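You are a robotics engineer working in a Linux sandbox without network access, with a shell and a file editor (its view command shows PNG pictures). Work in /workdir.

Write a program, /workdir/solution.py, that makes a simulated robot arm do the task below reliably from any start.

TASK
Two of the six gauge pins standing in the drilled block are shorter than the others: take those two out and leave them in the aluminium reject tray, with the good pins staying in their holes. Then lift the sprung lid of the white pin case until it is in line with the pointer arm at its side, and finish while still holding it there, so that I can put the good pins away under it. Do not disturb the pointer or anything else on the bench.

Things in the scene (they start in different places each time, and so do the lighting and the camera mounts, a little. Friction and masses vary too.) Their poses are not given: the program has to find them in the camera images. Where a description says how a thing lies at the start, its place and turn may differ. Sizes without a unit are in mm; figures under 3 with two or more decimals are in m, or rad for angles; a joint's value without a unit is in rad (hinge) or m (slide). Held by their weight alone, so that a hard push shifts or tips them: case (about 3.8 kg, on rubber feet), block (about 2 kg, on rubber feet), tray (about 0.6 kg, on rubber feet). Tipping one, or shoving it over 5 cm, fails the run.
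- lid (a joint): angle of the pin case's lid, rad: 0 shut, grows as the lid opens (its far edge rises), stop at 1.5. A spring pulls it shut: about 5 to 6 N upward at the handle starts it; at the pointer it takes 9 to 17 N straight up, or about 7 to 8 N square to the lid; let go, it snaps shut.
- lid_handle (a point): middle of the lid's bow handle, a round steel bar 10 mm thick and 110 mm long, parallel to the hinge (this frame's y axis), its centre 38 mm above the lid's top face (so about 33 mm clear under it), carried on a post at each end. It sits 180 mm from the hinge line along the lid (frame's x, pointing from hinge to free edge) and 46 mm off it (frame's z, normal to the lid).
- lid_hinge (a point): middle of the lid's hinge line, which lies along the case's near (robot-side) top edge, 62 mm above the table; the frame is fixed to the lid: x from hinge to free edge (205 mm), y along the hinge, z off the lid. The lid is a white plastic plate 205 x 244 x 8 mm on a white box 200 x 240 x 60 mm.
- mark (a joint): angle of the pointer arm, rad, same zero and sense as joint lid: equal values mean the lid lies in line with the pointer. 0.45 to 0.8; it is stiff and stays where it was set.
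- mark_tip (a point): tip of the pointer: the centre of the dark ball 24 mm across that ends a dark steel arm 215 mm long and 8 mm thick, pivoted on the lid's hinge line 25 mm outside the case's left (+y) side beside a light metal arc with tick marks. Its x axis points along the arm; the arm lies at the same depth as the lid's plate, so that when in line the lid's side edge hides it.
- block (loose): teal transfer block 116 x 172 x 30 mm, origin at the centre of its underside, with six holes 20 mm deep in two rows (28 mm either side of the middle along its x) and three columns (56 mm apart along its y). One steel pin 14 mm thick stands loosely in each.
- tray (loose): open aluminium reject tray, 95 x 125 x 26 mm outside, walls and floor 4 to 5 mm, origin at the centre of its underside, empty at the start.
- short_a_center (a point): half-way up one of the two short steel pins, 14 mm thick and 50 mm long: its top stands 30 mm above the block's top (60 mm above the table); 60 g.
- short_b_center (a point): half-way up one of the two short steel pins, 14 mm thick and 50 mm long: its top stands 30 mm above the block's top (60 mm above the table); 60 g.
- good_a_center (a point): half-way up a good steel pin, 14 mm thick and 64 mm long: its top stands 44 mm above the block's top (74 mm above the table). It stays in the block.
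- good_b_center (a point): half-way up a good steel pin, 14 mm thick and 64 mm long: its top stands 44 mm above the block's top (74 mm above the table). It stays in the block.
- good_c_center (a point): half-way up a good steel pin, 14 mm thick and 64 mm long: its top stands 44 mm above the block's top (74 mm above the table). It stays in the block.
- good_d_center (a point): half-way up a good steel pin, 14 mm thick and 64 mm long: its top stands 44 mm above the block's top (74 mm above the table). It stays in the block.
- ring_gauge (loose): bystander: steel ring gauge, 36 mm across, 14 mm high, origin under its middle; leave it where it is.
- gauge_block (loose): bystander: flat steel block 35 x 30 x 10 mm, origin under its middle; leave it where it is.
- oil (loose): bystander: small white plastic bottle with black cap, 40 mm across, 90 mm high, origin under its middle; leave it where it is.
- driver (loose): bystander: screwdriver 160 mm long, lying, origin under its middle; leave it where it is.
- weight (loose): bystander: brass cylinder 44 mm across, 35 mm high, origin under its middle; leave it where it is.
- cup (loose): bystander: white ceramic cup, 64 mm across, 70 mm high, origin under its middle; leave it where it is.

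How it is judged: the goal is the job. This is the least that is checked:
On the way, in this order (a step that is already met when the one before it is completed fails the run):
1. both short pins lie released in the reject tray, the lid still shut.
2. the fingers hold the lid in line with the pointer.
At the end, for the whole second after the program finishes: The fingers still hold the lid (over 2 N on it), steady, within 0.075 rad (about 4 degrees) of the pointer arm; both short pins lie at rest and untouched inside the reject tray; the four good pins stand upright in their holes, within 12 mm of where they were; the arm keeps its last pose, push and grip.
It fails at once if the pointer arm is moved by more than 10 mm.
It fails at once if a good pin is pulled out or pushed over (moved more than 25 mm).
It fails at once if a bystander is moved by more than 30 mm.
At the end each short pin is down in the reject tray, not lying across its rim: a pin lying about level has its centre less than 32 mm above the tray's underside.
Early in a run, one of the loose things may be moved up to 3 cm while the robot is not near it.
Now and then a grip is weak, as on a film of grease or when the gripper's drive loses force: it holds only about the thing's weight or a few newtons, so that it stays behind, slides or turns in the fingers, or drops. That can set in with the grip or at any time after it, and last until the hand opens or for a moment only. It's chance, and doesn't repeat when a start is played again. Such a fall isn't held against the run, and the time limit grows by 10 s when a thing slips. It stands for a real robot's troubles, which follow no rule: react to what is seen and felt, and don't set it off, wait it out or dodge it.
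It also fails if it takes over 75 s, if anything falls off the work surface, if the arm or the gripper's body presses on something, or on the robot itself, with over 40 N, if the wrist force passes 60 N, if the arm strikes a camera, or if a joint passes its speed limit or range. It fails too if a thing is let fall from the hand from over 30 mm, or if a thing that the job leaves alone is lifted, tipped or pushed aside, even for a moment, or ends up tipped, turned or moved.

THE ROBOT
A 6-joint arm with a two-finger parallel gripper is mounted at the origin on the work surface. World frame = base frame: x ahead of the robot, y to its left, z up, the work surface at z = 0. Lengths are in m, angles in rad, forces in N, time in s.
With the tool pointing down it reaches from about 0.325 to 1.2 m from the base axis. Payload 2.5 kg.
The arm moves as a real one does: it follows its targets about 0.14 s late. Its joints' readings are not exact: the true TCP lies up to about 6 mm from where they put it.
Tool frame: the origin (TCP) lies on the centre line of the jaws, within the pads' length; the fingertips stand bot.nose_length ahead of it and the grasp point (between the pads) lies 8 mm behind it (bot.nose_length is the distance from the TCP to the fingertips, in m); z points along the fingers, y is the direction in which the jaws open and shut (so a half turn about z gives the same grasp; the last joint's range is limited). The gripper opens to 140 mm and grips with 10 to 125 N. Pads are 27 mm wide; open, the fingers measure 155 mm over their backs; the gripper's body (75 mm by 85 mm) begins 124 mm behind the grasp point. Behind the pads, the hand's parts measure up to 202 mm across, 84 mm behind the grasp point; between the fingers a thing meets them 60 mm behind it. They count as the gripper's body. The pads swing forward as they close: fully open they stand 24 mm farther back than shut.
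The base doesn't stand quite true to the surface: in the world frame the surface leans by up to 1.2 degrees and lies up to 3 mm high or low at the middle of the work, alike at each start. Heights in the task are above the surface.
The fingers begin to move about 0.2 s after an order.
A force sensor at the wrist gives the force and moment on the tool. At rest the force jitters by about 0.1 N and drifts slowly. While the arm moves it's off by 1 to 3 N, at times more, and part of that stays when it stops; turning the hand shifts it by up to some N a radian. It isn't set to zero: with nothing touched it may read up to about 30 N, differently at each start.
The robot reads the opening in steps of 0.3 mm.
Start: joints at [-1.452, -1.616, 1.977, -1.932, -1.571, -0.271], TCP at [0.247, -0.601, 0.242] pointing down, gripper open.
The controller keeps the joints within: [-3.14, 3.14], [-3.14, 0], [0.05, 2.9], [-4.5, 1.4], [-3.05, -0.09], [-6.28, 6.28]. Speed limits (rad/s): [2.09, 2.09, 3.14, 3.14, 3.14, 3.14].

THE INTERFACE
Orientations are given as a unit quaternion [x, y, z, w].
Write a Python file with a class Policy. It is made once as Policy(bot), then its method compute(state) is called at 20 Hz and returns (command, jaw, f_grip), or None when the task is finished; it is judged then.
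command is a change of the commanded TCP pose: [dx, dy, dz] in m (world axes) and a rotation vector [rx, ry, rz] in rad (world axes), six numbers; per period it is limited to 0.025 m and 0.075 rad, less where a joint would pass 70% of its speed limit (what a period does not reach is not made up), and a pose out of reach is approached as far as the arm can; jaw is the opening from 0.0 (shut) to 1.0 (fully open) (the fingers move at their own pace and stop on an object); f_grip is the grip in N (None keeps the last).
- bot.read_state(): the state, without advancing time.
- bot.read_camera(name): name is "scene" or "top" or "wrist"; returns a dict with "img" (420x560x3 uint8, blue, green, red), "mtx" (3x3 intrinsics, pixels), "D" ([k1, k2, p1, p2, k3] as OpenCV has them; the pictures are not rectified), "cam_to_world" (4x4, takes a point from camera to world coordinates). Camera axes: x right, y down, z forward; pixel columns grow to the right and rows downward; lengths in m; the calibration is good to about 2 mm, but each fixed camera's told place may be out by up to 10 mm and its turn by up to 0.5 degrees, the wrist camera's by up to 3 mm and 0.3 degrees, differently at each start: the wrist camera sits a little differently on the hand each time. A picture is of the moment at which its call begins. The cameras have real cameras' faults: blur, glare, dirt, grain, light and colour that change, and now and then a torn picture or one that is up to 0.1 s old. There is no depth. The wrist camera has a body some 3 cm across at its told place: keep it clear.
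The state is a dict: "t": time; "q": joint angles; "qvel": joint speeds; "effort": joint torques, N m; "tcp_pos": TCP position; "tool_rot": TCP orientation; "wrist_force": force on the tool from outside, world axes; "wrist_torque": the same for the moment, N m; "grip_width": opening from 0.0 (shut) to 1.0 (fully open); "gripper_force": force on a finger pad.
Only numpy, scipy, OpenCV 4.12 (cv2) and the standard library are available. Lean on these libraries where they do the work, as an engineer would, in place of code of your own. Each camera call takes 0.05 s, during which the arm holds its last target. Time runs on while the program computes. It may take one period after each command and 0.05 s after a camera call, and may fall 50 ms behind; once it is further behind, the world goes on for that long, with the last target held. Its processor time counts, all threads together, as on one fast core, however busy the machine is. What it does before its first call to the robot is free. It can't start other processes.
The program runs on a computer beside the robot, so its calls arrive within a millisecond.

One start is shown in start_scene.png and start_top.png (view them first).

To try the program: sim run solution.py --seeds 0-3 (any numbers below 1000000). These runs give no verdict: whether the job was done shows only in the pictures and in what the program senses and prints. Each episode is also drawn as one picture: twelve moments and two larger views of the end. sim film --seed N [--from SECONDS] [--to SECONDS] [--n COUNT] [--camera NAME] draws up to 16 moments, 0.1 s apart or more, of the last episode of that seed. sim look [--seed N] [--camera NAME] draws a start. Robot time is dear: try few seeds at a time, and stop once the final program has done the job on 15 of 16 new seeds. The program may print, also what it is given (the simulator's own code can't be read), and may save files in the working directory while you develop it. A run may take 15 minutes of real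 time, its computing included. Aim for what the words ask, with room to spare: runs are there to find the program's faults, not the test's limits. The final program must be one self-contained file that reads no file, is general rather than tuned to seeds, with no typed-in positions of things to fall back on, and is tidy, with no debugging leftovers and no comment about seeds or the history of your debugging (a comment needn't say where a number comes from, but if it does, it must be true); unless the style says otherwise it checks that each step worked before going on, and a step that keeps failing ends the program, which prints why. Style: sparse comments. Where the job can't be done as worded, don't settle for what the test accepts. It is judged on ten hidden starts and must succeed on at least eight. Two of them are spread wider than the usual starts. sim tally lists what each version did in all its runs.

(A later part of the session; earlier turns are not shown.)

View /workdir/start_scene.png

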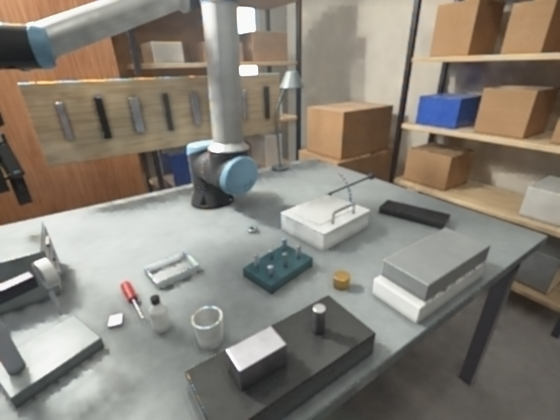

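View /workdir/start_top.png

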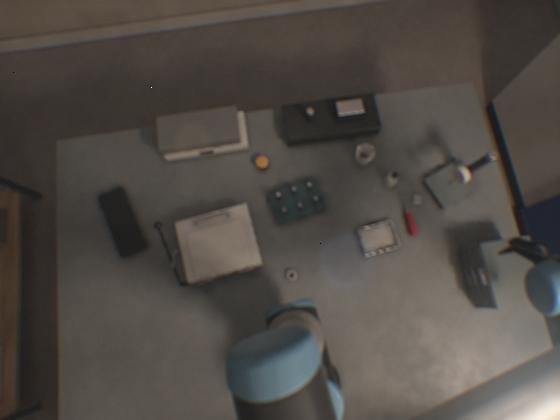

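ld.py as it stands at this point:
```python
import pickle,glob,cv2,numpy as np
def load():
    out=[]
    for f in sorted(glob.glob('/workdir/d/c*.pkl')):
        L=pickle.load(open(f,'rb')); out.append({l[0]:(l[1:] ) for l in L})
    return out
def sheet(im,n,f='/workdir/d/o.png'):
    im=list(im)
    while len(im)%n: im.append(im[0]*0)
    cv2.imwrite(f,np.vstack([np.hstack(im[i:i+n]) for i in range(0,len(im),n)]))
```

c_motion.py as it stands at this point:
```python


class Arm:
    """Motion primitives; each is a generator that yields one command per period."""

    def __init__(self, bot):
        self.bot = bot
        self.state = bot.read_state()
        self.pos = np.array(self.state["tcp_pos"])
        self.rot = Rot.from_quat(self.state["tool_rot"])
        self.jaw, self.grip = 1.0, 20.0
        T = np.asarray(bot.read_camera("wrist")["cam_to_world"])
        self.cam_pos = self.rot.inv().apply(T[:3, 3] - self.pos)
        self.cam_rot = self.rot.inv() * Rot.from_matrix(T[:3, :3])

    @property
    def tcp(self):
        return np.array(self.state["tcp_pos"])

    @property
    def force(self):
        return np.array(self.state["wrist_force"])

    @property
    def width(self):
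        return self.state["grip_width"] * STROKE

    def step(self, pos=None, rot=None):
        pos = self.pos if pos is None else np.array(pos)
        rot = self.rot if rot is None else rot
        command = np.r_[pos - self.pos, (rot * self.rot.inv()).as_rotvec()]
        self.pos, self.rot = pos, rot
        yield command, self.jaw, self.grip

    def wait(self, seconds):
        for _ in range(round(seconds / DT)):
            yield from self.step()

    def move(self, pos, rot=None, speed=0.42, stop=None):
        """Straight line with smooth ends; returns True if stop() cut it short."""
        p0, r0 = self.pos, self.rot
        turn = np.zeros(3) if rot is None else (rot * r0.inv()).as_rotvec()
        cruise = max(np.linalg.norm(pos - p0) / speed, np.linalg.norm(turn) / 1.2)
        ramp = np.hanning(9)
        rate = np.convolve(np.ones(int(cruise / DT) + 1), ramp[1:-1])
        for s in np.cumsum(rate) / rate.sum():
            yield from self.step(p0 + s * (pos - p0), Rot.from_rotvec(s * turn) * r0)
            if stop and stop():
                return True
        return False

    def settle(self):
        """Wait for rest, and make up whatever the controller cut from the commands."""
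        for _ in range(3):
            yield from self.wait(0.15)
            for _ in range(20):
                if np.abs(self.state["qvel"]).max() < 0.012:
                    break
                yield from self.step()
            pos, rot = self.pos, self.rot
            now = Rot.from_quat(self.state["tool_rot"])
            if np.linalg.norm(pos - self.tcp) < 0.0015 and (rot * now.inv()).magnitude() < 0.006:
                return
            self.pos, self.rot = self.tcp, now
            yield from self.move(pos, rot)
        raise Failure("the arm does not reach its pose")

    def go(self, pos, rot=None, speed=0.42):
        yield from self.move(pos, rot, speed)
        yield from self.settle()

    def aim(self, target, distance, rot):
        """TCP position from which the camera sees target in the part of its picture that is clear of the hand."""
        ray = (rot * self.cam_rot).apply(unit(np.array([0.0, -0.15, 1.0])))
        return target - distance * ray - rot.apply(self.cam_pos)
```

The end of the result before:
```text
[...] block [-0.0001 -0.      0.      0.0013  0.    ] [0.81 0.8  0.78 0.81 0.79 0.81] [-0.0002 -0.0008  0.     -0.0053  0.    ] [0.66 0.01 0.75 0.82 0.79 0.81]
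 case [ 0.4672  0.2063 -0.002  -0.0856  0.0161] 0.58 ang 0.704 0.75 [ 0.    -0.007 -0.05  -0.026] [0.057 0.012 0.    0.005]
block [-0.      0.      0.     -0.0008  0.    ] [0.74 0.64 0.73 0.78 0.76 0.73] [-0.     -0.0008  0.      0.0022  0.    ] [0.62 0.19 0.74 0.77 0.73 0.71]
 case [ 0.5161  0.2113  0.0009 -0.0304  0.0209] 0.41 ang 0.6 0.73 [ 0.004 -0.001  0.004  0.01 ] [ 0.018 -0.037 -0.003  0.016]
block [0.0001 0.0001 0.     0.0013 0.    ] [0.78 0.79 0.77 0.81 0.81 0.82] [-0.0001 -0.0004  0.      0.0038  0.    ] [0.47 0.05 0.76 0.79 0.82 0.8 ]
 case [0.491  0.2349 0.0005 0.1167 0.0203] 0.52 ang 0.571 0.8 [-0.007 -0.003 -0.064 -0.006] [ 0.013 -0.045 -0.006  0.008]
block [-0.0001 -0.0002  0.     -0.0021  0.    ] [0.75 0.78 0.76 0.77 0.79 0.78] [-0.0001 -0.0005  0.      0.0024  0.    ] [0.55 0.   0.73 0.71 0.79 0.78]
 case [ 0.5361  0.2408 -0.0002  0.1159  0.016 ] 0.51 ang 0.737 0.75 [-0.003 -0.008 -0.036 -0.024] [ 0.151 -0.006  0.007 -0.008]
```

```bash
cd /workdir; cat > d_task.py <<'E'


class Policy:
    def __init__(self, bot):
        self.bot = bot
        self.arm = Arm(bot)
        self.script = self.run()

    def compute(self, state):
        self.arm.state = state
        try:
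            return next(self.script, None)
        except Failure as why:
            print(f"Stopped at {state['t']:.1f} s: {why}.")
            return None

    def say(self, text):
        print(f"{self.arm.state['t']:5.1f} s  {text}")

    def photo(self, camera="wrist"):
        hand = OPEN_HAND if self.arm.width > STROKE / 2 else NARROW_HAND
        return View([self.bot.read_camera(camera) for _ in range(3)], hand if camera == "wrist" else None)

    def look(self, pos, rot, jaw=1.0):
        self.arm.jaw = jaw
        yield from self.arm.go(pos, rot)
        yield from self.arm.fingers(jaw)
        return self.photo()

    def look_at(self, target, distance, rot, jaw=1.0):
        return (yield from self.look(self.arm.aim(target, distance, rot), rot, jaw))

    def run(self):
        self.block, self.case, self.tray, clarity = survey(self.photo("top"))
        self.say(f"survey {np.round(clarity,2)}")
        self.overlook = np.r_[(self.block[:2] + self.tray[:2]) / 2 - [0.03, 0], 0.26], tool_down(0.0)
        self.tidy_bench = yield from self.look(*self.overlook)
        yield from self.find_tray(1.0)
        shorts = yield from self.gauge_pins()
        for pin, slot in zip(shorts, SLOTS):
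            yield from self.reject(pin, slot)
        yield from self.arm.move(np.r_[self.arm.pos[:2], 0.24])
        yield from self.raise_lid()
        self.say("done")

    def find_tray(self, jaw):
        for _ in range(TRIES):
            view = yield from self.look(self.tray[:3] + UP * CARRY, tool_down(self.tray[3]), jaw)
            tray, clarity = locate_tray([view], self.tray)
            self.say(f"tray {np.round(tray-self.tray,4)} {clarity:.2f}")
            if clarity > 0.2:
                self.tray = tray
                return
        raise Failure("the tray cannot be made out")

    def gauge_pins(self):
        """Triangulate the six pin tops and return the indices of the two low ones."""
        for _ in range(TRIES):
            views = []
            for tilt in (0.33, -0.33, 0.0):
                rot = tool_down(self.block[3]) * Rot.from_rotvec([tilt, 0, 0])
                views.append((yield from self.look_at(self.block[:3] + UP * 0.05, 0.30, rot)))
            block, tops, clarity = locate_pins(views, self.block)
            order = np.argsort(tops[:, 2])
            heights = tops[:, 2] - block[2]
            nominal = np.where(np.isin(range(6), order[:2]), SHORT_TOP, GOOD_TOP)
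            self.say(f"pin heights {np.round(heights * 1000)} mm {clarity.round(2)} {block.round(4)}")
            if clarity.min() > 0.3:
                self.block = block
                if np.abs(heights - nominal).max() < 0.006:
                    self.tops = attitude(block).inv().apply(tops - block[:3])
                    self.standing = np.ones(6, bool)
                    self.tray[2] = block[2]
                    return order[:2]
        raise Failure("the two short pins cannot be told from the others")

    def see_pins(self):
        """Update the block's pose and return which holes show their pin."""
        view = yield from self.look_at(self.block[:3] + UP * 0.05, 0.30, tool_down(self.block[3]), PIN_JAW)
        block, clarity = track_block(view, self.block, self.tops)
        self.say(f"track {np.round(block-self.block,4)} {clarity.round(2)}")
        if np.sum(clarity > 0.35) < 4:
            raise Failure("the good pins are no longer seen in the block")
        self.block = block
        return clarity > 0.35

    def reject(self, pin, slot):
        for _ in range(TRIES + 1):
            present = yield from self.see_pins()
            if not present[pin]:
                raise Failure("a short pin is lost")
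            if (yield from self.pull_pin(pin)) and (yield from self.stand_in_tray(slot)):
                self.say(f"pin {pin} is in the tray")
                return
            self.say(f"pin {pin} slipped")
            yield from self.arm.go(np.r_[self.arm.pos[:2], CARRY])
        raise Failure("a short pin keeps slipping")

    def holding(self, thickness):
        return abs(self.arm.width - thickness) < 0.005

    def pull_pin(self, pin):
        arm = self.arm
        top = place(self.block, self.tops[pin])
        grasp = np.r_[top[:2], self.block[2] + SHORT_TOP - PIN_DEPTH + self.bot.nose_length]
        yield from arm.go(grasp + UP * 0.055, tool_down(self.block[3]))
        if (yield from arm.feel(grasp, 0.07, 8.0)):
            return False
        yield from arm.settle()
        rest = arm.force
        yield from arm.clamp(PIN_GRIP, rest)
        self.say(f"gripped {arm.width:.4f} {np.round(arm.force-rest,1)} {np.round(arm.pos-grasp,4)}")
        if not self.holding(2 * PIN_R):
            yield from arm.fingers(PIN_JAW)
            return False
        yield from arm.move(arm.pos + UP * 0.025, speed=0.06)
        yield from arm.move(np.r_[arm.pos[:2], self.block[2] + CARRY], speed=0.3)
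        return self.holding(2 * PIN_R)

    def stand_in_tray(self, slot):
        arm = self.arm
        yield from self.find_tray(0.0)
        if not self.holding(2 * PIN_R):
            return False
        down = place(self.tray, slot) + UP * (TRAY_WALL + SHORT_LEN - PIN_DEPTH + self.bot.nose_length)
        yield from arm.go(down + UP * 0.025)
        touched = yield from arm.feel(down - UP * 0.010, 0.02, 3.5)
        self.say(f"set down {touched} {np.round(arm.pos-down,4)} {arm.width:.4f}")
        held = self.holding(2 * PIN_R)
        yield from arm.fingers(PIN_JAW)
        yield from arm.move(np.r_[arm.pos[:2], CARRY], speed=0.3)
        return held

    def hand_on_lid(self, angle, back=0.0):
        """Tool pose that holds the handle with the lid at angle, or stands back from it."""
        lid = attitude(self.case) * swing(angle)
        rot = lid * Rot.from_rotvec([0, HAND_LEAN, 0]) * tool_down(np.pi / 2)
        bar = place(self.case, HINGE) + lid.apply(HANDLE)
        return bar + rot.apply(UP) * (BAR_DEPTH - self.bot.nose_length - back), rot

    def find_case(self):
        """Measure the shut case and return the pointer's angle."""
        for _ in range(TRIES):
            down = tool_down(self.case[3] + np.pi / 2)
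            views = []
            for target, tilt in (([0.02, 0.05, 0.10], [0, 0.5, 0]), ([0.02, 0.03, 0.10], [-0.2, 0, 0])):
                views.append((yield from self.look_at(place(self.case, target), 0.42, down * Rot.from_rotvec(tilt))))
            views.append((yield from self.look(self.hand_on_lid(0.0, 0.08)[0], down)))
            views.append((yield from self.look(*self.hand_on_lid(0.0, 0.08))))
            case, clarity = locate_case(views, self.case, self.block)
            angle, sharpness = read_angle(pointer_score, views, case, 0.625, 0.3)
            self.say(f"pointer at {angle:.3f} rad {clarity:.2f} {sharpness:.2f} {case.round(4)}")
            if clarity > 0.1 and sharpness > 0.35:
                self.case = case
                return angle
        raise Failure("the case and its pointer cannot be made out")

    def raise_lid(self):
        arm = self.arm
        target = yield from self.find_case()
        for _ in range(TRIES + 1):
            arm.jaw = BAR_JAW
            yield from arm.go(*self.hand_on_lid(0.0, 0.045))
            yield from arm.fingers(BAR_JAW)
            if (yield from arm.feel(self.hand_on_lid(0.0)[0], 0.05, 8.0)):
                continue
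            yield from arm.settle()
            rest = arm.force
            yield from arm.clamp(BAR_GRIP, rest)
            self.say(f"gripped {arm.width:.4f} {np.round(arm.force-rest,1)} {np.round(arm.pos-self.hand_on_lid(0.0)[0],4)}")
            self.say(f"lid0 {read_angle(lid_score, [self.photo()], self.case, 0, 0.2)}")
            if (yield from self.swing_lid(0.0, target, rest)):
                view = self.photo()
                self.say(f"lid {read_angle(lid_score, [view], self.case, target, 0.2)} ptr {read_angle(pointer_score, [view], self.case, target, 0.2)} {np.round(arm.force-rest,1)}")
                return
            self.say("the handle slipped")
            yield from arm.fingers(BAR_JAW)
            yield from arm.move(arm.pos - arm.rot.apply(UP) * 0.04)
        raise Failure("the lid's handle keeps slipping")

    def swing_lid(self, start, end, rest):
        """Carry the handle along its arc, giving way to forces off the arc; False if it gets away."""
        arm = self.arm
        give = arm.pos - self.hand_on_lid(start)[0]
        for s in np.r_[ease(abs(end - start) / 0.25), np.ones(12)]:
            angle = start + s * (end - start)
            pos, rot = self.hand_on_lid(angle)
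            along = (attitude(self.case) * swing(angle)).apply(unit(np.cross(HANDLE, [0, 1, 0])))
            load = arm.force - rest
            give += compliance(load - along * (load @ along))
            yield from arm.step(pos + give, rot)
            if not self.holding(2 * BAR_R):
                return False
            if np.linalg.norm(load) > 35:
                raise Failure("the lid resists too hard")
        self.say(f"give {give.round(4)} {load@along:.1f}")
        return True
E
python3 - <<'E'
s=open('a_base.py').read()
s=s.replace('''
# What the hand covers''','''
TRIES = 3
SLOTS = np.array([(0.0, 0.022, 0.0), (0.0, -0.022, 0.0)])
CARRY = 0.145
PIN_JAW, PIN_GRIP, PIN_DEPTH = 0.25, 20.0, 0.022
BAR_JAW, BAR_GRIP, BAR_DEPTH, HAND_LEAN = 0.25, 60.0, 0.023, 0.3

# What the hand covers''')
open('a_base.py','w').write(s)
s=open('c_motion.py').read()
s=s.replace('''

class Arm:''','''

def ease(seconds):
    """Fractions of a move, one per period: constant speed with smooth ends."""
    rate = np.convolve(np.ones(int(seconds / DT) + 1), np.hanning(9)[1:-1])
    return np.cumsum(rate) / rate.sum()


def compliance(load):
    """The step by which to give way to a load in one period."""
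    size = np.linalg.norm(load)
    return load / max(size, 1e-9) * np.clip(size - 2.0, 0, 15) * 2e-5


class Arm:''',1)
a=s.index("        cruise = max"); b=s.index("            yield from self.step(p0")
s=s[:a]+"        for s in ease(max(np.linalg.norm(pos - p0) / speed, np.linalg.norm(turn) / 1.2)):\n"+s[b:]
s=s.replace('''    def aim(''','''    def feel(self, pos, speed, limit):
        """Move to pos, but halt and return True on meeting more than limit newtons."""
        rest, ahead = self.force, unit(pos - self.pos)

        def met():
            return (rest - self.force) @ ahead > limit

        touched = yield from self.move(pos, speed=speed, stop=met)
        for _ in range(4):
            touched = touched or met()
            if not touched:
                yield from self.step()
        if touched:
            yield from self.step(self.tcp)
            yield from self.wait(0.2)
        return touched

    def fingers(self, jaw):
        """Open or shut the fingers, and wait until they arrive; a shut hand is left as it is."""
        self.jaw = jaw
        for _ in range(50):
            if jaw == 0 or abs(self.state["grip_width"] - jaw) < 0.02:
                return
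            yield from self.step()
        raise Failure("the fingers do not move")

    def clamp(self, grip, rest):
        """Shut the fingers, letting the hand centre itself on what they meet."""
        self.jaw, self.grip = 0.0, grip
        across = self.rot.apply([0, 1, 0])
        widths = []
        for i in range(40):
            widths.append(self.width)
            side = across * ((self.force - rest) @ across)
            if i > 10 and np.ptp(widths[-4:]) < 0.0005 and (np.linalg.norm(side) < 3.0 or i > 25):
                return
            yield from self.step(self.pos + compliance(side))

    def aim(''')
open('c_motion.py','w').write(s)
E
cat > z_dev.py <<'E'


import pickle,time
_P=Policy
class Policy(_P):
    def __init__(s,bot):
        s.log=[];s.shots=[];s.msgs=[]
        super().__init__(bot)
    def say(s,t):
        s.msgs.append((s.arm.state['t'],t)); super().say(t)
    def photo(s,camera='wrist'):
        v=super().photo(camera)
        s.shots.append((s.arm.state['t'],camera,dict(img=v.img.astype('uint8'),mtx=v.K,D=v.D,cam_to_world=np.c_[v.R,v.eye]),s.arm.width))
        return v
    def compute(s,st):
        r=super().compute(st)
        s.log.append((st,s.arm.pos.copy(),s.arm.jaw))
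        if r is None:
            n='r%d_%d'%(abs(s.log[0][0]['tcp_pos'][0])*1e9%1e6,time.time_ns()%1000); print('log',n)
            pickle.dump(dict(log=s.log,shots=s.shots,msgs=s.msgs,block=s.block,case=s.case,tray=s.tray,tops=getattr(s,'tops',None)),open('/workdir/d/%s.pkl'%n,'wb'))
        return r
E
cat > mk.sh <<'E'
cat a_base.py b_fit.py c_motion.py d_task.py > solution.py; cat solution.py z_dev.py > dev.py
E
sh mk.sh; sim run dev.py --seeds 0-1
```

```text
seed 0: ran (42.42 s, 0.97 s of it while the program computed)
  peaks (forces smoothed over 0.04 s; joint_speed as a share of its limit): {'wrist_N': 22.91, 'joint_speed': 0.6}
  printed:
      0.1 s  survey [0.5  0.69 0.67]
      3.6 s  tray [ 0.0043 -0.0074  0.      0.024   0.    ] 0.39
      7.3 s  pin heights [72. 61. 62. 71. 75. 76.] mm [0.62 0.68 0.51 0.66 0.73 0.56] [ 0.5487 -0.0008 -0.0033  0.1538  0.    ]
      8.2 s  track [ 0.0002 -0.0002  0.      0.0021  0.    ] [0.67 0.7  0.65 0.71 0.71 0.65]
     11.0 s  gripped 0.0124 [-0.4  1.2  2.4] [0. 0. 0.]
     13.3 s  tray [ 0.0033 -0.0011  0.     -0.0089  0.    ] 0.30
     16.4 s  set down True [ 0.0001 -0.0001 -0.0034] 0.0124
     17.4 s  pin 1 is in the tray
     18.3 s  track [-0.     -0.0001  0.     -0.0004  0.    ] [ 0.69 -0.14  0.63  0.71  0.7   0.63]
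     21.3 s  gripped 0.0124 [-0.6  0.8  2.3] [-0.  0.  0.]
     23.7 s  tray [ 0.     -0.0007  0.      0.0126  0.    ] 0.30
     26.9 s  set down True [ 0.0001 -0.0001 -0.0054] 0.0124
     27.9 s  pin 2 is in the tray
     33.8 s  pointer at 0.695 rad 0.22 0.80 [ 0.4685  0.3073  0.0022 -0.162   0.0167]
     37.1 s  gripped 0.0066 [-1.5 -0.3  3. ] [-0.0001  0.      0.    ]
     37.1 s  lid0 (np.float64(-0.0138125), np.float64(0.1703488528728485))
     41.0 s  give [-0.0009  0.0003 -0.0009] -8.8
     41.0 s  lid (np.float64(0.6805312500000001), np.float64(0.1946616768836975)) ptr (np.float64(0.7032812500000001), np.float64(0.6841569542884827)) [ 5.8 -0.3 -7. ]
     41.0 s  done
    log r995087_569
seed 1: ran (42.69 s, 0.84 s of it while the program computed)
  peaks (forces smoothed over 0.04 s; joint_speed as a share of its limit): {'wrist_N': 33.1, 'joint_speed': 0.46}
  printed:
      0.1 s  survey [0.57 0.75 0.66]
      3.3 s  tray [ 0.0332 -0.0089  0.     -0.0568  0.    ] 0.31
      7.0 s  pin heights [72. 75. 62. 70. 75. 62.] mm [0.71 0.76 0.76 0.72 0.79 0.77] [ 0.5548 -0.2256 -0.0092 -0.0411  0.    ]
      7.8 s  track [-0.0001 -0.0001  0.      0.0009  0.    ] [0.8  0.82 0.8  0.78 0.79 0.81]
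     10.9 s  gripped 0.0124 [-0.6 -2.9  0.4] [-0.     -0.0003  0.    ]
     13.1 s  tray [ 0.0066 -0.0053  0.      0.0875  0.    ] 0.43
     16.2 s  set down True [ 0.0005 -0.0004 -0.005 ] 0.0127
     17.2 s  pin 2 is in the tray
     18.1 s  track [-0.0003  0.0001  0.      0.0012  0.    ] [ 0.79  0.81 -0.02  0.78  0.79  0.81]
     21.5 s  gripped 0.0124 [-0.8 -2.9  1.3] [-0.     -0.0008  0.    ]
     23.8 s  tray [-0.0007 -0.0005  0.      0.026   0.    ] 0.40
     26.7 s  set down True [-0.      0.     -0.0016] 0.0124
     27.7 s  pin 5 is in the tray
     33.8 s  pointer at 0.717 rad 0.59 0.83 [ 0.5591  0.1334 -0.0024  0.1788  0.0186]
     37.3 s  gripped 0.0069 [ 2.5  1.1 -0.9] [ 0.0009  0.0002 -0.0003]
     37.3 s  lid0 (np.float64(-0.0605625), np.float64(0.3835575580596924))
     41.2 s  give [ 0.0006  0.0011 -0.0006] -7.8
     41.2 s  lid (np.float64(0.6350625), np.float64(0.43276286125183105)) ptr (np.float64(0.6960624999999999), np.float64(0.7528514862060547)) [ 5.2  2.6 -5.5]
     41.2 s  done
    log r3285_88
seed 0 drawn, picture: /workdir/pics/film_21_0.png
seed 1 drawn, picture: /workdir/pics/film_21_1.png
2 run
```

View /workdir/pics/film_21_1.png

```bash
cd /workdir; cat > pl.py <<'E'
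import pickle,sys,numpy as np,cv2
from ld import sheet
r=pickle.load(open('d/%s.pkl'%sys.argv[1],'rb'))
L=r['log']; t=np.array([l[0]['t'] for l in L]); F=np.array([l[0]['wrist_force'] for l in L]);F-=F[0]
W=np.array([l[0]['grip_width']*140 for l in L]); G=np.array([l[0]['gripper_force'] for l in L]); Z=np.array([l[0]['tcp_pos'][2]*1000 for l in L])
im=np.full((800,1900,3),255,'uint8'); sx=1880/t[-1]
def ln(y,c): cv2.polylines(im,[np.c_[t*sx,y].astype('int32')],False,c,1)
for k in range(int(t[-1])+1): cv2.line(im,(int(k*sx),0),(int(k*sx),800),(230,)*3); cv2.putText(im,str(k),(int(k*sx),795),0,.4,0)
for f in range(-30,31,10): ln(t*0+250-f*7,(220,)*3)
for k,c in enumerate([(0,0,255),(0,160,0),(255,0,0)]): ln(250-F[:,k]*7,c)
ln(780-W*2,(0,0,0)); ln(780-G*2,(0,128,255)); ln(780-Z,(255,0,255))
cv2.imwrite('d/o1.png',im)
S=[]
for s in r['shots']:
    i=s[2]['img'].copy(); cv2.putText(i,'%.1f'%s[0],(5,20),0,.7,(0,0,255),2); S.append(cv2.resize(i,None,fx=.85,fy=.85))
sheet(S,4)
if len(sys.argv)>2:
    for i in np.flatnonzero((t>float(sys.argv[2]))&(t<float(sys.argv[3]))): print(round(t[i],2),F[i].round(1),W[i].round(1),round(G[i],1),(L[i][0]['tcp_pos']*1000).round(1),(L[i][1]*1000).round(1))
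E
python3 pl.py r3285_88
```

View /workdir/d/o1.png

View /workdir/d/o.png

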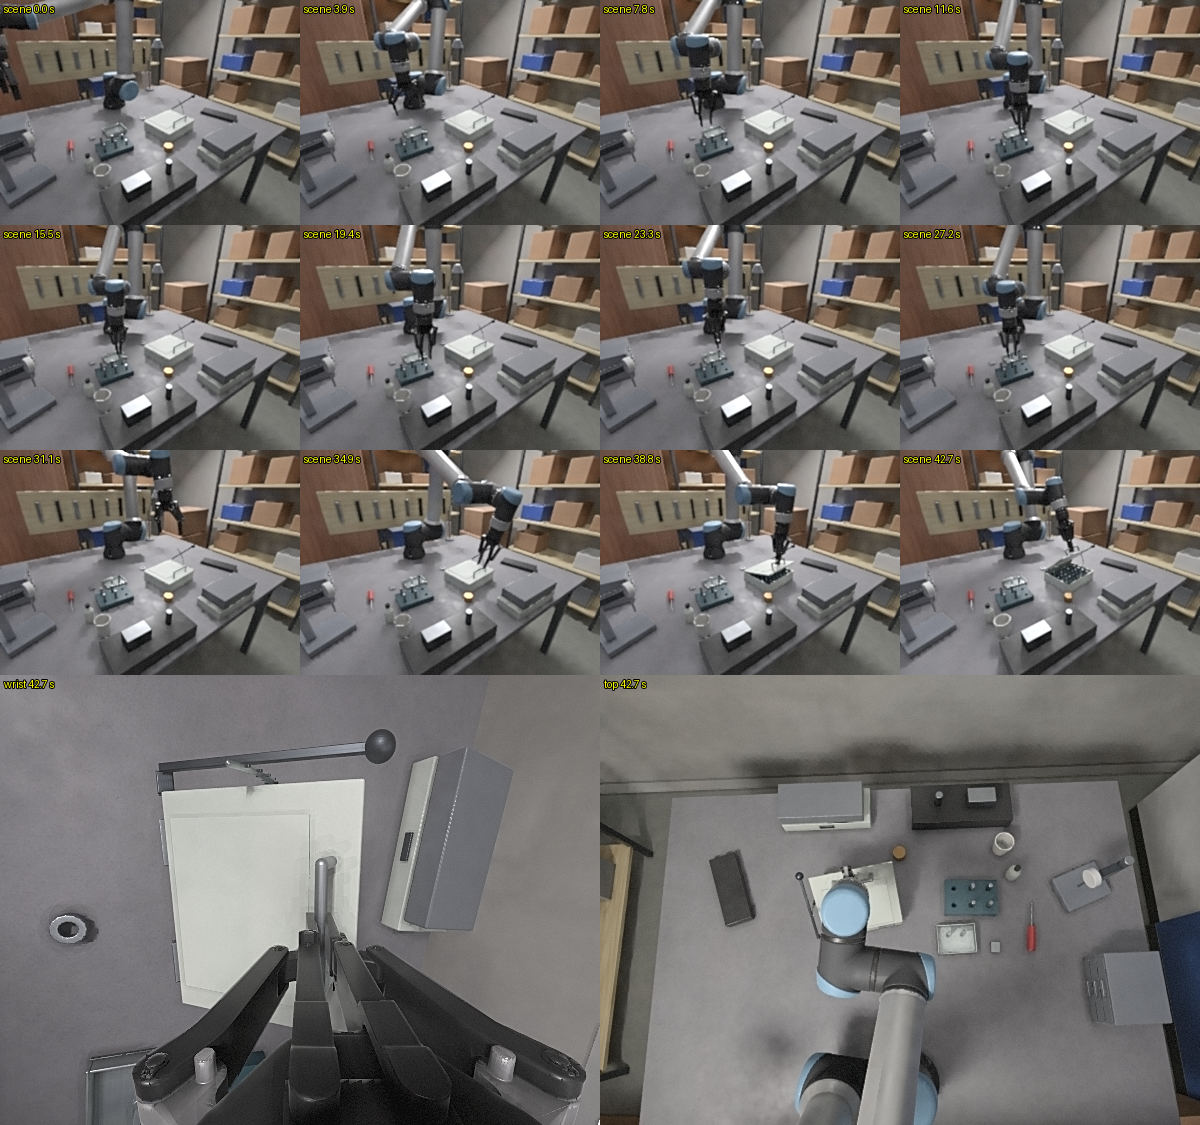

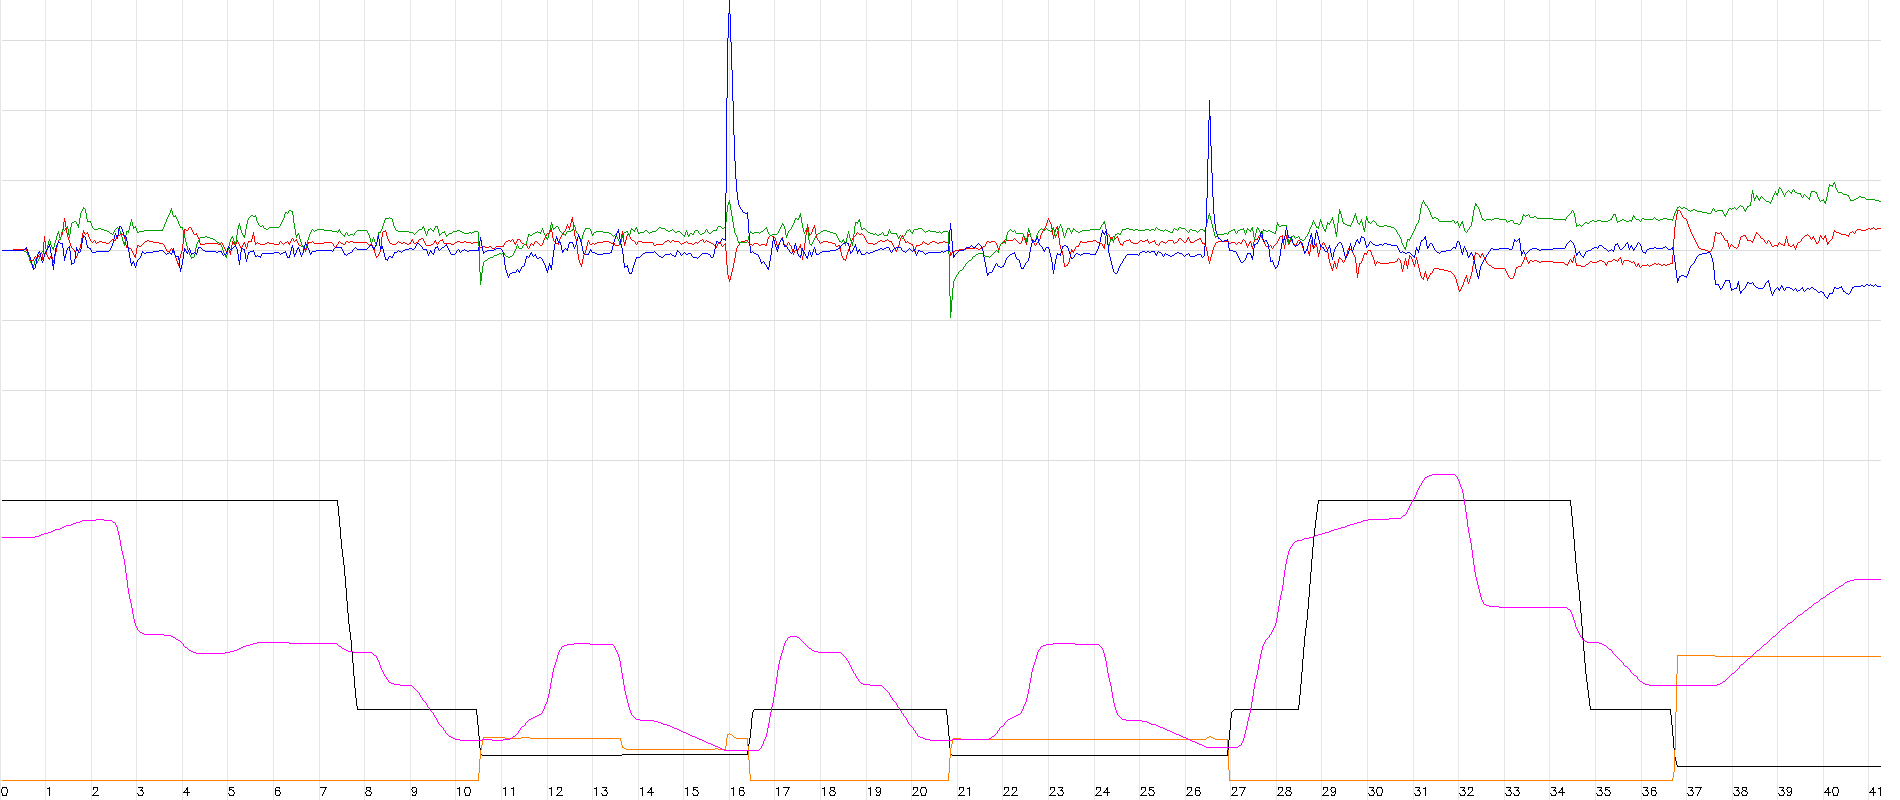

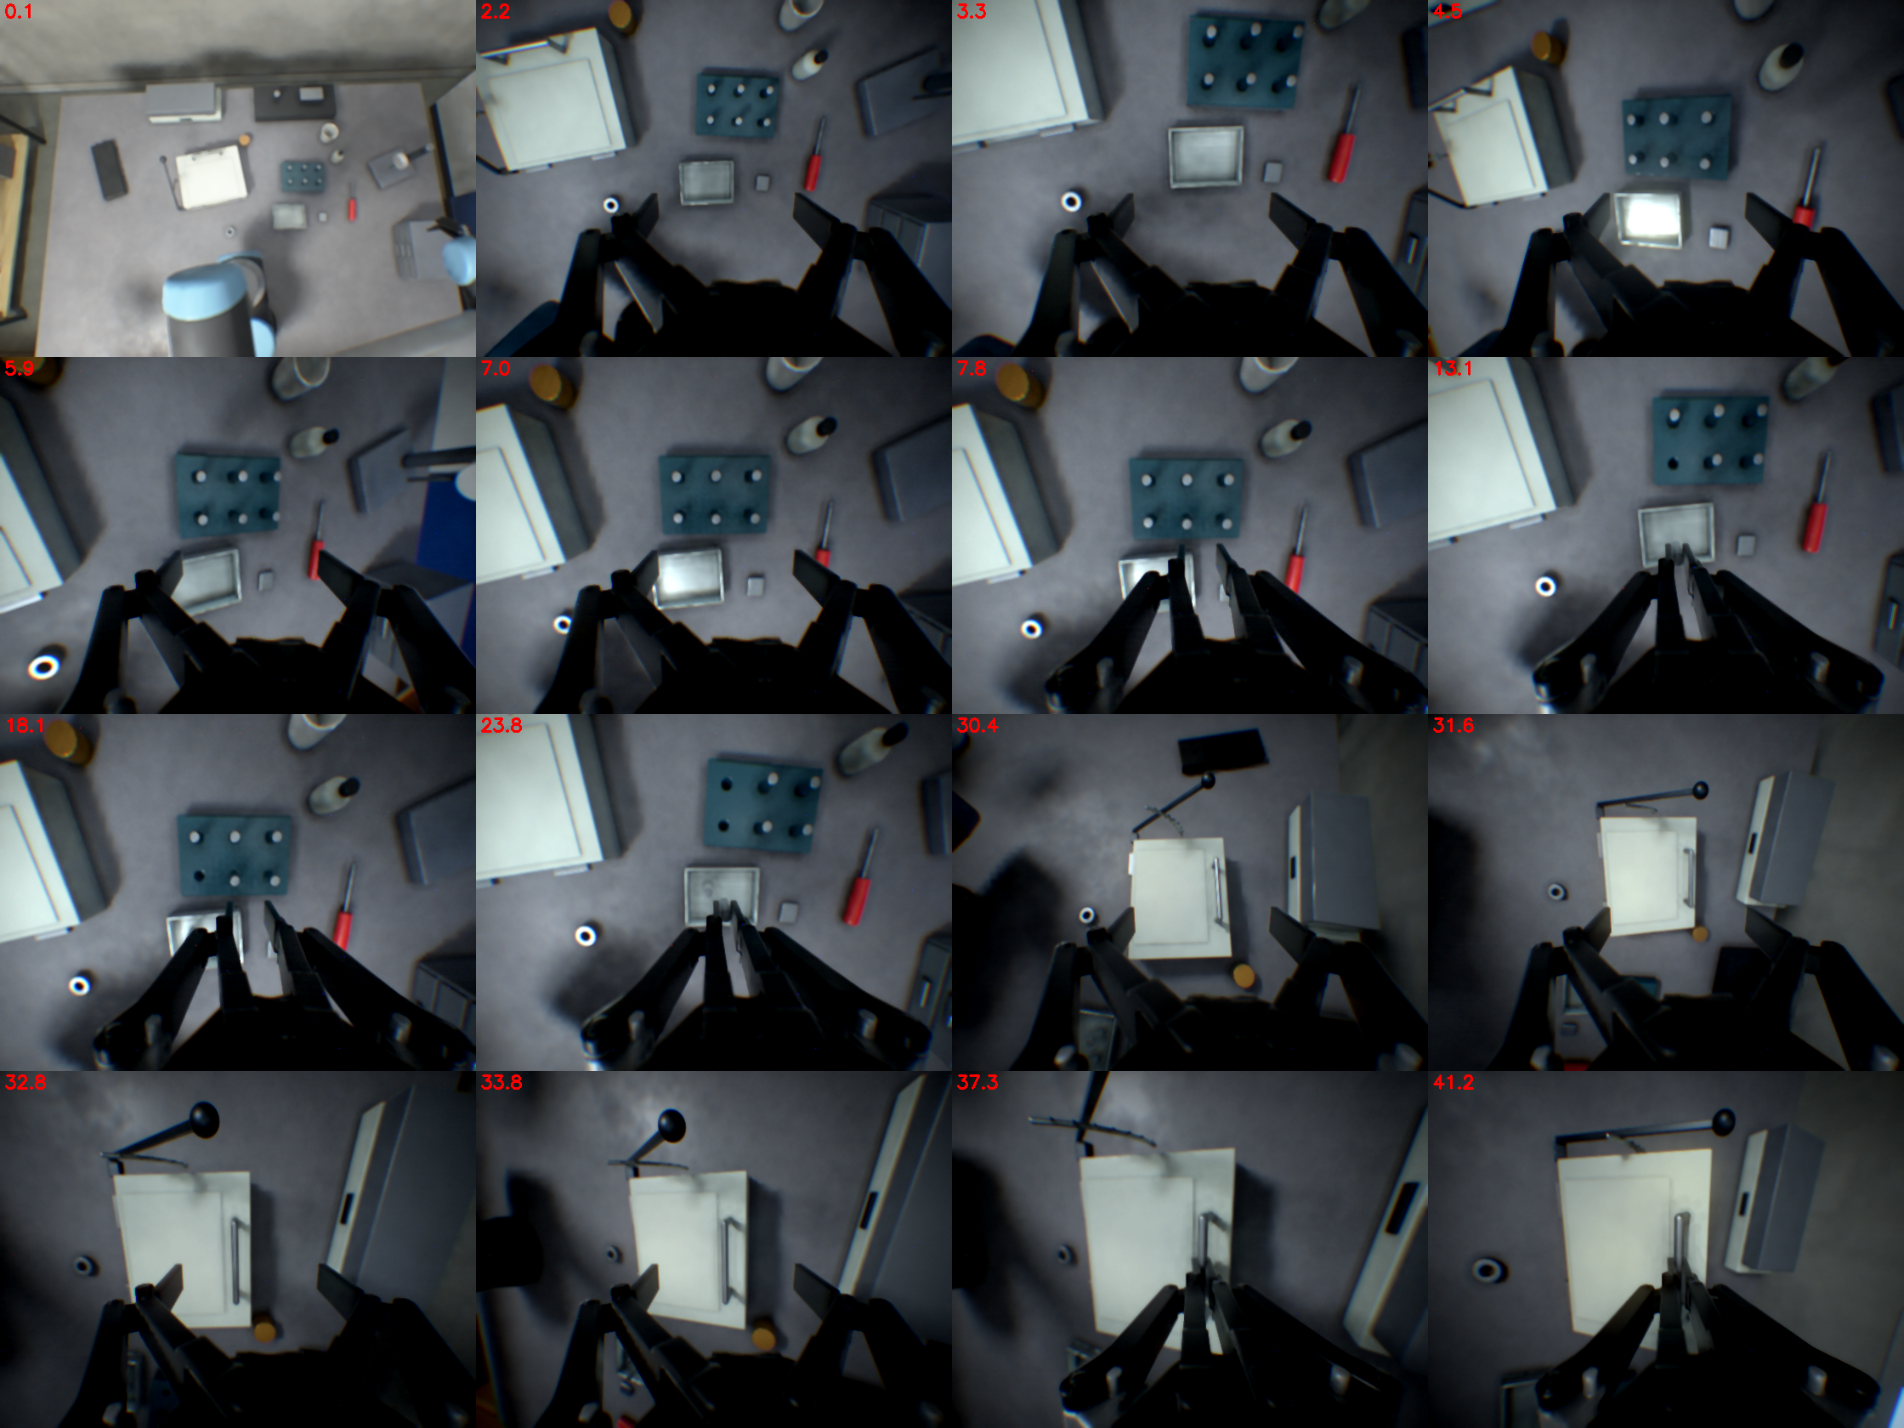

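```bash
cd /workdir; python3 - <<'E'
s=open('d_task.py').read()
s=s.replace('''        yield from self.find_tray(1.0)
        shorts = yield from self.gauge_pins()
''','''        shorts = yield from self.gauge_pins()
        self.tray[2] = self.block[2]
        t0=self.tray
        self.tray, c = locate_tray([self.tidy_bench], self.tray)
        self.say(f"tray0 {np.round(self.tray-t0,4)} {c:.2f}")
''').replace('''                    self.standing = np.ones(6, bool)
                    self.tray[2] = block[2]
''','')
s=s.replace('''        touched = yield from arm.feel(down - UP * 0.010, 0.02, 3.5)
''','''        touched = ((yield from arm.feel(down + UP * 0.002, 0.03, 4.0))
                   or (yield from arm.feel(down - UP * 0.012, 0.007, 3.0)))
''')
a=s.index('            self.say(f"lid0'); b=s.index('            self.say("the handle slipped")')
s=s[:a]+'''            if self.holding(2 * BAR_R) and (yield from self.align_lid(target, rest)):
                return
'''+s[b:]
s=s.replace('''    def swing_lid(''','''    def align_lid(self, target, rest):
        """Swing the held lid to the pointer, making up for any sliding seen between the pads."""
        arm = self.arm
        view = self.photo()
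        seen, c0 = polish(lambda p: lid_score([view], p), np.r_[self.case, 0.0], [0.001, 0.001, 0.001, 0.005, 0, 0])
        anchor = seen[:3] - (arm.tcp - self.hand_on_lid(0.0)[0])
        angle, shortfall = 0.0, target
        for _ in range(TRIES):
            if not (yield from self.swing_lid(angle, angle + shortfall, rest)):
                return False
            angle += shortfall
            view = self.photo()
            expected = np.r_[anchor + arm.tcp - self.hand_on_lid(angle)[0], seen[3:5], target]
            fit = search(lambda p: lid_score([view], p), expected, (5, 0.15, 0.005))
            rating = lid_score([view], np.array([fit, expected]))
            shortfall = target - fit[5]
            self.say(f"lid short by {shortfall:.3f} {rating.round(2)} {c0:.2f} {np.round(seen[:5]-self.case,4)}")
            yield from arm.step()
            if not self.holding(2 * BAR_R):
                return False
            if abs(shortfall) < 0.035 or rating[0] < 1.25 * rating[1]:
                return True
        return False

    def swing_lid(''')
open('d_task.py','w').write(s)
s=open('a_base.py').read()
s=s.replace("0.25, 20.0, 0.022","0.25, 15.0, 0.022")
open('a_base.py','w').write(s)
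E
sh mk.sh; sim run dev.py --seeds 2-11 | grep -v 'track\|survey\|drawn'
```

```text
seed 2: ran (43.38 s, 0.88 s of it while the program computed)
  peaks (forces smoothed over 0.04 s; joint_speed as a share of its limit): {'wrist_N': 9.55, 'joint_speed': 0.61}
  printed:
      6.1 s  pin heights [71. 62. 61. 71. 75. 77.] mm [0.69 0.71 0.69 0.71 0.74 0.7 ] [ 0.6117 -0.0977 -0.0057 -0.1075  0.    ]
      6.1 s  tray0 [ 0.0178  0.0169  0.     -0.0309  0.    ] 0.45
     10.0 s  gripped 0.0127 [-0.3  0.8  1.3] [0. 0. 0.]
     12.3 s  tray [-0.0009  0.0003  0.      0.0007  0.    ] 0.42
     15.7 s  set down True [ 0.     -0.     -0.0022] 0.0127
     16.7 s  pin 2 is in the tray
     20.4 s  gripped 0.0127 [-0.3  0.5  0.9] [0. 0. 0.]
     22.5 s  tray [ 0.0003 -0.0002  0.      0.0094  0.    ] 0.40
     27.4 s  set down False [ 0.     0.    -0.012] 0.0127
     28.4 s  pin 1 is in the tray
     34.4 s  pointer at 0.752 rad 0.57 0.76 [ 0.4613  0.2458 -0.0008 -0.1348  0.0146]
     37.8 s  gripped 0.0069 [-1.7 -0.4  3.9] [-0.0007  0.0001  0.0002]
     41.9 s  give [-0.0011  0.0001 -0.0003] -8.9
     41.9 s  lid short by 0.005 [0.38 0.38] 0.40 [ 0.0009 -0.0013  0.0003  0.0013  0.    ]
     42.1 s  done
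    log r995125_99
seed 3: ran (41.73 s, 0.62 s of it while the program computed)
  peaks (forces smoothed over 0.04 s; joint_speed as a share of its limit): {'wrist_N': 9.96, 'joint_speed': 0.56}
  printed:
      5.9 s  pin heights [71. 75. 61. 72. 61. 77.] mm [0.72 0.78 0.72 0.73 0.79 0.72] [ 0.6301 -0.1325 -0.0074  0.3144  0.    ]
      5.9 s  tray0 [0.0376 0.0254 0.     0.0306 0.    ] 0.51
      9.8 s  gripped 0.0127 [-0.   0.1  1.4] [-0.  0.  0.]
     12.3 s  tray [-0.0005 -0.0011  0.     -0.0079  0.    ] 0.42
     15.8 s  set down True [ 0.0001 -0.0001 -0.0031] 0.0127
     16.8 s  pin 4 is in the tray
     20.8 s  gripped 0.0127 [-0.5  0.3  1.2] [-0.  0.  0.]
     23.2 s  tray [-0.0012 -0.0009  0.      0.0349  0.    ] 0.43
     26.9 s  set down True [ 0.0001 -0.0001 -0.0042] 0.0127
     27.9 s  pin 2 is in the tray
     33.9 s  pointer at 0.528 rad 0.59 0.79 [0.4486 0.2838 0.0014 0.0432 0.0209]
     37.0 s  gripped 0.0066 [2.1 0.2 0.1] [ 0.  0. -0.]
     40.2 s  give [-0.0002  0.0005 -0.0002] -7.5
     40.2 s  lid short by 0.020 [0.32 0.3 ] 0.38 [ 0.0002  0.0009 -0.0002 -0.0023  0.    ]
     40.4 s  done
    log r811_209
seed 4: ran (43.61 s, 0.91 s of it while the program computed)
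  peaks (forces smoothed over 0.04 s; joint_speed as a share of its limit): {'wrist_N': 9.17, 'joint_speed': 0.63}
  printed:
      5.8 s  pin heights [74. 75. 61. 70. 75. 61.] mm [0.65 0.77 0.73 0.67 0.78 0.75] [ 0.5907 -0.0745 -0.0068  0.3656  0.    ]
      5.8 s  tray0 [0.0163 0.0054 0.     0.0551 0.    ] 0.36
      9.7 s  gripped 0.0127 [-0.6  0.6  2.3] [-0.  0.  0.]
     12.2 s  tray [ 0.0148 -0.0096  0.      0.0084  0.    ] 0.30
     16.1 s  set down True [ 0.0001 -0.0001 -0.0049] 0.0127
     17.1 s  pin 2 is in the tray
     21.2 s  gripped 0.0127 [-0.3  0.5  1.3] [-0.  0.  0.]
     23.8 s  tray [ 0.0012 -0.0022  0.     -0.0139  0.    ] 0.31
     27.9 s  set down True [-0.      0.     -0.0063] 0.0127
     28.9 s  pin 5 is in the tray
     34.7 s  pointer at 0.776 rad 0.54 0.72 [ 4.567e-01  2.650e-01  1.000e-04 -1.335e-01  2.030e-02]
     37.9 s  gripped 0.0069 [ 2.8 -0.6 -0.3] [ 0.0001 -0.     -0.    ]
     42.1 s  give [-0.      0.001  -0.0005] -6.6
     42.1 s  lid short by 0.085 [0.38 0.35] 0.32 [ 0.001  -0.0004 -0.0006  0.0025  0.    ]
     42.3 s  done
    log r2923_637
seed 5: ran (42.94 s, 0.79 s of it while the program computed)
  peaks (forces smoothed over 0.04 s; joint_speed as a share of its limit): {'wrist_N': 14.16, 'joint_speed': 0.53}
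  printed:
      5.8 s  pin heights [73. 75. 62. 70. 76. 60.] mm [0.75 0.79 0.74 0.74 0.82 0.76] [ 0.6475 -0.1325 -0.0063 -0.1875  0.    ]
      5.8 s  tray0 [0.0231 0.0205 0.     0.0127 0.    ] 0.51
      9.8 s  gripped 0.0127 [-0.   0.3  1.1] [0. 0. 0.]
     12.4 s  tray [-0.0277  0.0106  0.     -0.015   0.    ] 0.38
     16.0 s  set down True [-0.      0.     -0.0036] 0.0127
     17.0 s  pin 5 is in the tray
     21.0 s  gripped 0.0127 [-0.2  0.7  1.6] [0. 0. 0.]
     23.6 s  tray [-0.0015  0.0003  0.      0.0408  0.    ] 0.50
     27.4 s  set down True [-0.      0.     -0.0043] 0.0127
     28.4 s  pin 2 is in the tray
     34.5 s  pointer at 0.594 rad 0.64 0.81 [ 0.5116  0.217  -0.0015 -0.0612  0.0127]
     38.0 s  gripped 0.0069 [-1.3 -0.3  4.5] [-0.0012  0.0001  0.0004]
     41.4 s  give [-0.0012  0.0001  0.0003] -6.1
     41.4 s  lid short by 0.015 [0.44 0.43] 0.42 [ 0.0003  0.0002  0.0005 -0.0029  0.    ]
     41.6 s  done
    log r6746_413
seed 6: ran (41.43 s, 0.98 s of it while the program computed)
  peaks (forces smoothed over 0.04 s; joint_speed as a share of its limit): {'wrist_N': 8.29, 'joint_speed': 0.51}
  printed:
      6.0 s  pin heights [73. 60. 77. 70. 60. 76.] mm [0.63 0.61 0.61 0.69 0.75 0.67] [ 0.6506 -0.2062 -0.0083 -0.1829  0.    ]
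      6.0 s  tray0 [-0.0118  0.006   0.      0.0055  0.    ] 0.31
      9.9 s  gripped 0.0127 [-0.1  1.3  1.6] [0. 0. 0.]
     12.4 s  tray [ 0.0228 -0.0028  0.     -0.0022  0.    ] 0.43
     15.8 s  set down True [ 0.     -0.     -0.0019] 0.0127
     16.8 s  pin 4 is in the tray
     20.6 s  gripped 0.0127 [-0.1  1.5  1.6] [0. 0. 0.]
     22.9 s  tray [ 0.024   0.003   0.     -0.0236  0.    ] 0.37
     26.3 s  set down True [-0.      0.     -0.0022] 0.0127
     27.3 s  pin 1 is in the tray
     33.2 s  pointer at 0.608 rad 0.45 0.72 [ 0.5157  0.2114  0.0009 -0.0301  0.0209]
     36.4 s  gripped 0.0066 [2.5 0.2 0.2] [ 0. -0. -0.]
     39.9 s  give [-0.0005  0.0008 -0.0006] -8.2
     39.9 s  lid short by -0.025 [0.39 0.34] 0.30 [ 0.0024 -0.0007  0.0043  0.0058  0.    ]
     40.1 s  done
    log r994692_403
seed 7: ran (44.82 s, 1.22 s of it while the program computed)
  peaks (forces smoothed over 0.04 s; joint_speed as a share of its limit): {'wrist_N': 9.71, 'joint_speed': 0.58}
  printed:
      6.0 s  pin heights [72. 76. 61. 70. 61. 76.] mm [0.66 0.79 0.72 0.7  0.79 0.72] [ 0.545  -0.1328 -0.0074 -0.252   0.    ]
      6.0 s  tray0 [ 0.0219  0.0108  0.     -0.0237  0.    ] 0.55
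     10.0 s  gripped 0.0127 [-0.1  0.5  0.7] [0. 0. 0.]
     12.4 s  tray [-0.0141 -0.0073  0.     -0.0102  0.    ] 0.39
     16.1 s  set down True [ 0.0001 -0.0001 -0.0031] 0.0127
     17.1 s  pin 4 is in the tray
     21.1 s  gripped 0.0127 [0.  0.1 1. ] [0. 0. 0.]
     23.6 s  tray [-0.     -0.0004  0.      0.0158  0.    ] 0.45
     27.6 s  set down True [ 0.     -0.     -0.0049] 0.0127
     28.6 s  pin 2 is in the tray
     34.5 s  pointer at 0.699 rad 0.59 0.78 [ 0.4676  0.2063 -0.0013 -0.0823  0.0176]
     37.7 s  gripped 0.0069 [-1.3 -0.   2.8] [-0.  0.  0.]
     41.6 s  give [-0.0004  0.0006 -0.0005] -7.7
     41.6 s  lid short by 0.150 [0.25 0.17] 0.42 [ 0.0007 -0.0002  0.0013  0.0035  0.    ]
     43.3 s  give [-0.0007  0.0009 -0.0009] -8.1
     43.3 s  lid short by 0.015 [0.15 0.15] 0.42 [ 0.0007 -0.0002  0.0013  0.0035  0.    ]
     43.5 s  done
    log r4888_24
seed 8: ran (41.93 s, 1.08 s of it while the program computed)
  peaks (forces smoothed over 0.04 s; joint_speed as a share of its limit): {'wrist_N': 8.94, 'joint_speed': 0.47}
  printed:
      6.1 s  pin heights [58. 74. 75. 72. 75. 61.] mm [0.75 0.77 0.65 0.72 0.8  0.77] [ 0.6802 -0.1068 -0.0068  0.3824  0.    ]
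      6.1 s  tray0 [0.0062 0.0147 0.     0.0111 0.    ] 0.49
     10.0 s  gripped 0.0127 [-0.7  1.   1.9] [-0.  0.  0.]
     12.3 s  tray [ 0.0126 -0.0005  0.      0.0012  0.    ] 0.44
     15.4 s  set down True [ 0.     -0.     -0.0002] 0.0127
     16.4 s  pin 0 is in the tray
     20.5 s  gripped 0.0127 [-0.4 -0.2  1.1] [-0.  0.  0.]
     22.8 s  tray [ 0.0018 -0.0004  0.      0.0096  0.    ] 0.45
     26.5 s  set down True [ 0.0001 -0.0001 -0.0035] 0.0127
     27.5 s  pin 5 is in the tray
     33.6 s  pointer at 0.568 rad 0.53 0.78 [0.4912 0.2349 0.0006 0.1202 0.0209]
     37.1 s  gripped 0.0066 [ 2.7  0.6 -0.2] [ 0.0003  0.     -0.0001]
     40.4 s  give [ 0.0001  0.0007 -0.0003] -5.6
     40.4 s  lid short by 0.015 [0.39 0.38] 0.33 [0.0005 0.0006 0.     0.0028 0.    ]
     40.6 s  done
    log r999739_556
seed 9: ran (43.54 s, 0.84 s of it while the program computed)
  peaks (forces smoothed over 0.04 s; joint_speed as a share of its limit): {'wrist_N': 12.57, 'joint_speed': 0.43}
  printed:
      6.0 s  pin heights [58. 75. 61. 73. 74. 75.] mm [0.72 0.75 0.71 0.7  0.76 0.72] [ 0.5777 -0.0542 -0.0046 -0.1492  0.    ]
      6.0 s  tray0 [0.0117 0.0261 0.     0.0331 0.    ] 0.48
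      9.8 s  gripped 0.0127 [0.2 0.5 0.3] [0. 0. 0.]
     12.2 s  tray [ 0.0103 -0.0026  0.      0.0021  0.    ] 0.45
     15.7 s  set down True [ 0.0001 -0.0002 -0.0031] 0.0127
     16.7 s  pin 0 is in the tray
     20.7 s  gripped 0.0127 [-0.1  0.1  1. ] [0. 0. 0.]
     23.2 s  tray [ 0.0002 -0.0003  0.      0.0164  0.    ] 0.43
     27.3 s  set down True [-0.    -0.    -0.006] 0.0127
     28.3 s  pin 2 is in the tray
     34.5 s  pointer at 0.739 rad 0.52 0.75 [5.363e-01 2.403e-01 4.000e-04 1.139e-01 1.670e-02]
     38.0 s  gripped 0.0069 [-1.2 -0.4  4. ] [-0.001  -0.0001  0.0003]
     42.0 s  give [-0.0018  0.0003 -0.0005] -8.3
     42.0 s  lid short by 0.010 [0.37 0.37] 0.39 [ 0.001  -0.0011  0.      0.0029  0.    ]
     42.2 s  done
    log r999225_441
seed 10: ran (40.84 s, 0.84 s of it while the program computed)
  peaks (forces smoothed over 0.04 s; joint_speed as a share of its limit): {'wrist_N': 12.28, 'joint_speed': 0.54}
  printed:
      5.9 s  pin heights [72. 74. 62. 71. 61. 77.] mm [0.7  0.76 0.71 0.72 0.77 0.66] [ 0.6253 -0.2618 -0.0098 -0.0953  0.    ]
      5.9 s  tray0 [0.0125 0.0049 0.     0.0784 0.    ] 0.41
     10.2 s  gripped 0.0127 [-1.1 -2.8  0.7] [-0.0001 -0.0005  0.    ]
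     12.6 s  tray [ 0.0063 -0.0027  0.     -0.0208  0.    ] 0.44
     15.4 s  set down True [ 0.0003 -0.0002  0.0021] 0.0127
     16.4 s  pin 4 is in the tray
     20.4 s  gripped 0.0127 [ 0.  -0.1  0.2] [0. 0. 0.]
     22.6 s  tray [-0.0016  0.0002  0.     -0.0178  0.    ] 0.42
     25.7 s  set down True [ 0.0001 -0.0001  0.0003] 0.0127
     26.7 s  pin 2 is in the tray
     32.6 s  pointer at 0.548 rad 0.57 0.79 [ 0.5048  0.1848 -0.0009 -0.113   0.0198]
     36.1 s  gripped 0.0069 [ 2.1 -1.  -2.2] [ 0.0011 -0.0001 -0.0004]
     39.3 s  give [ 0.001   0.0002 -0.0005] -7.5
     39.3 s  lid short by 0.080 [0.39 0.39] 0.34 [-0.0004 -0.0007  0.001   0.0028  0.    ]
     39.5 s  done
    log r994852_235
seed 11: stopped at 21.85 s: the force at the wrist passed 60 N (21.85 s, 0.62 s of it while the program computed)
  peaks (forces smoothed over 0.04 s; joint_speed as a share of its limit): {'wrist_N': 62.21, 'joint_speed': 0.51}
  printed:
      7.2 s  pin heights [59. 75. 61. 73. 74. 75.] mm [0.7  0.75 0.74 0.67 0.79 0.67] [ 0.5273 -0.2103 -0.0093 -0.2497  0.    ]
      7.2 s  tray0 [ 0.0068 -0.0035  0.      0.0951  0.    ] 0.55
     11.3 s  gripped 0.0144 [ 0.2  1.4 -0.1] [0.0001 0.0002 0.    ]
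     12.6 s  pin 0 slipped
     16.7 s  gripped 0.0130 [ 0.6  1.9 -0. ] [0. 0. 0.]
     21.0 s  tray [ 0.0505  0.0276  0.     -0.068   0.    ] 0.40
10 run
```

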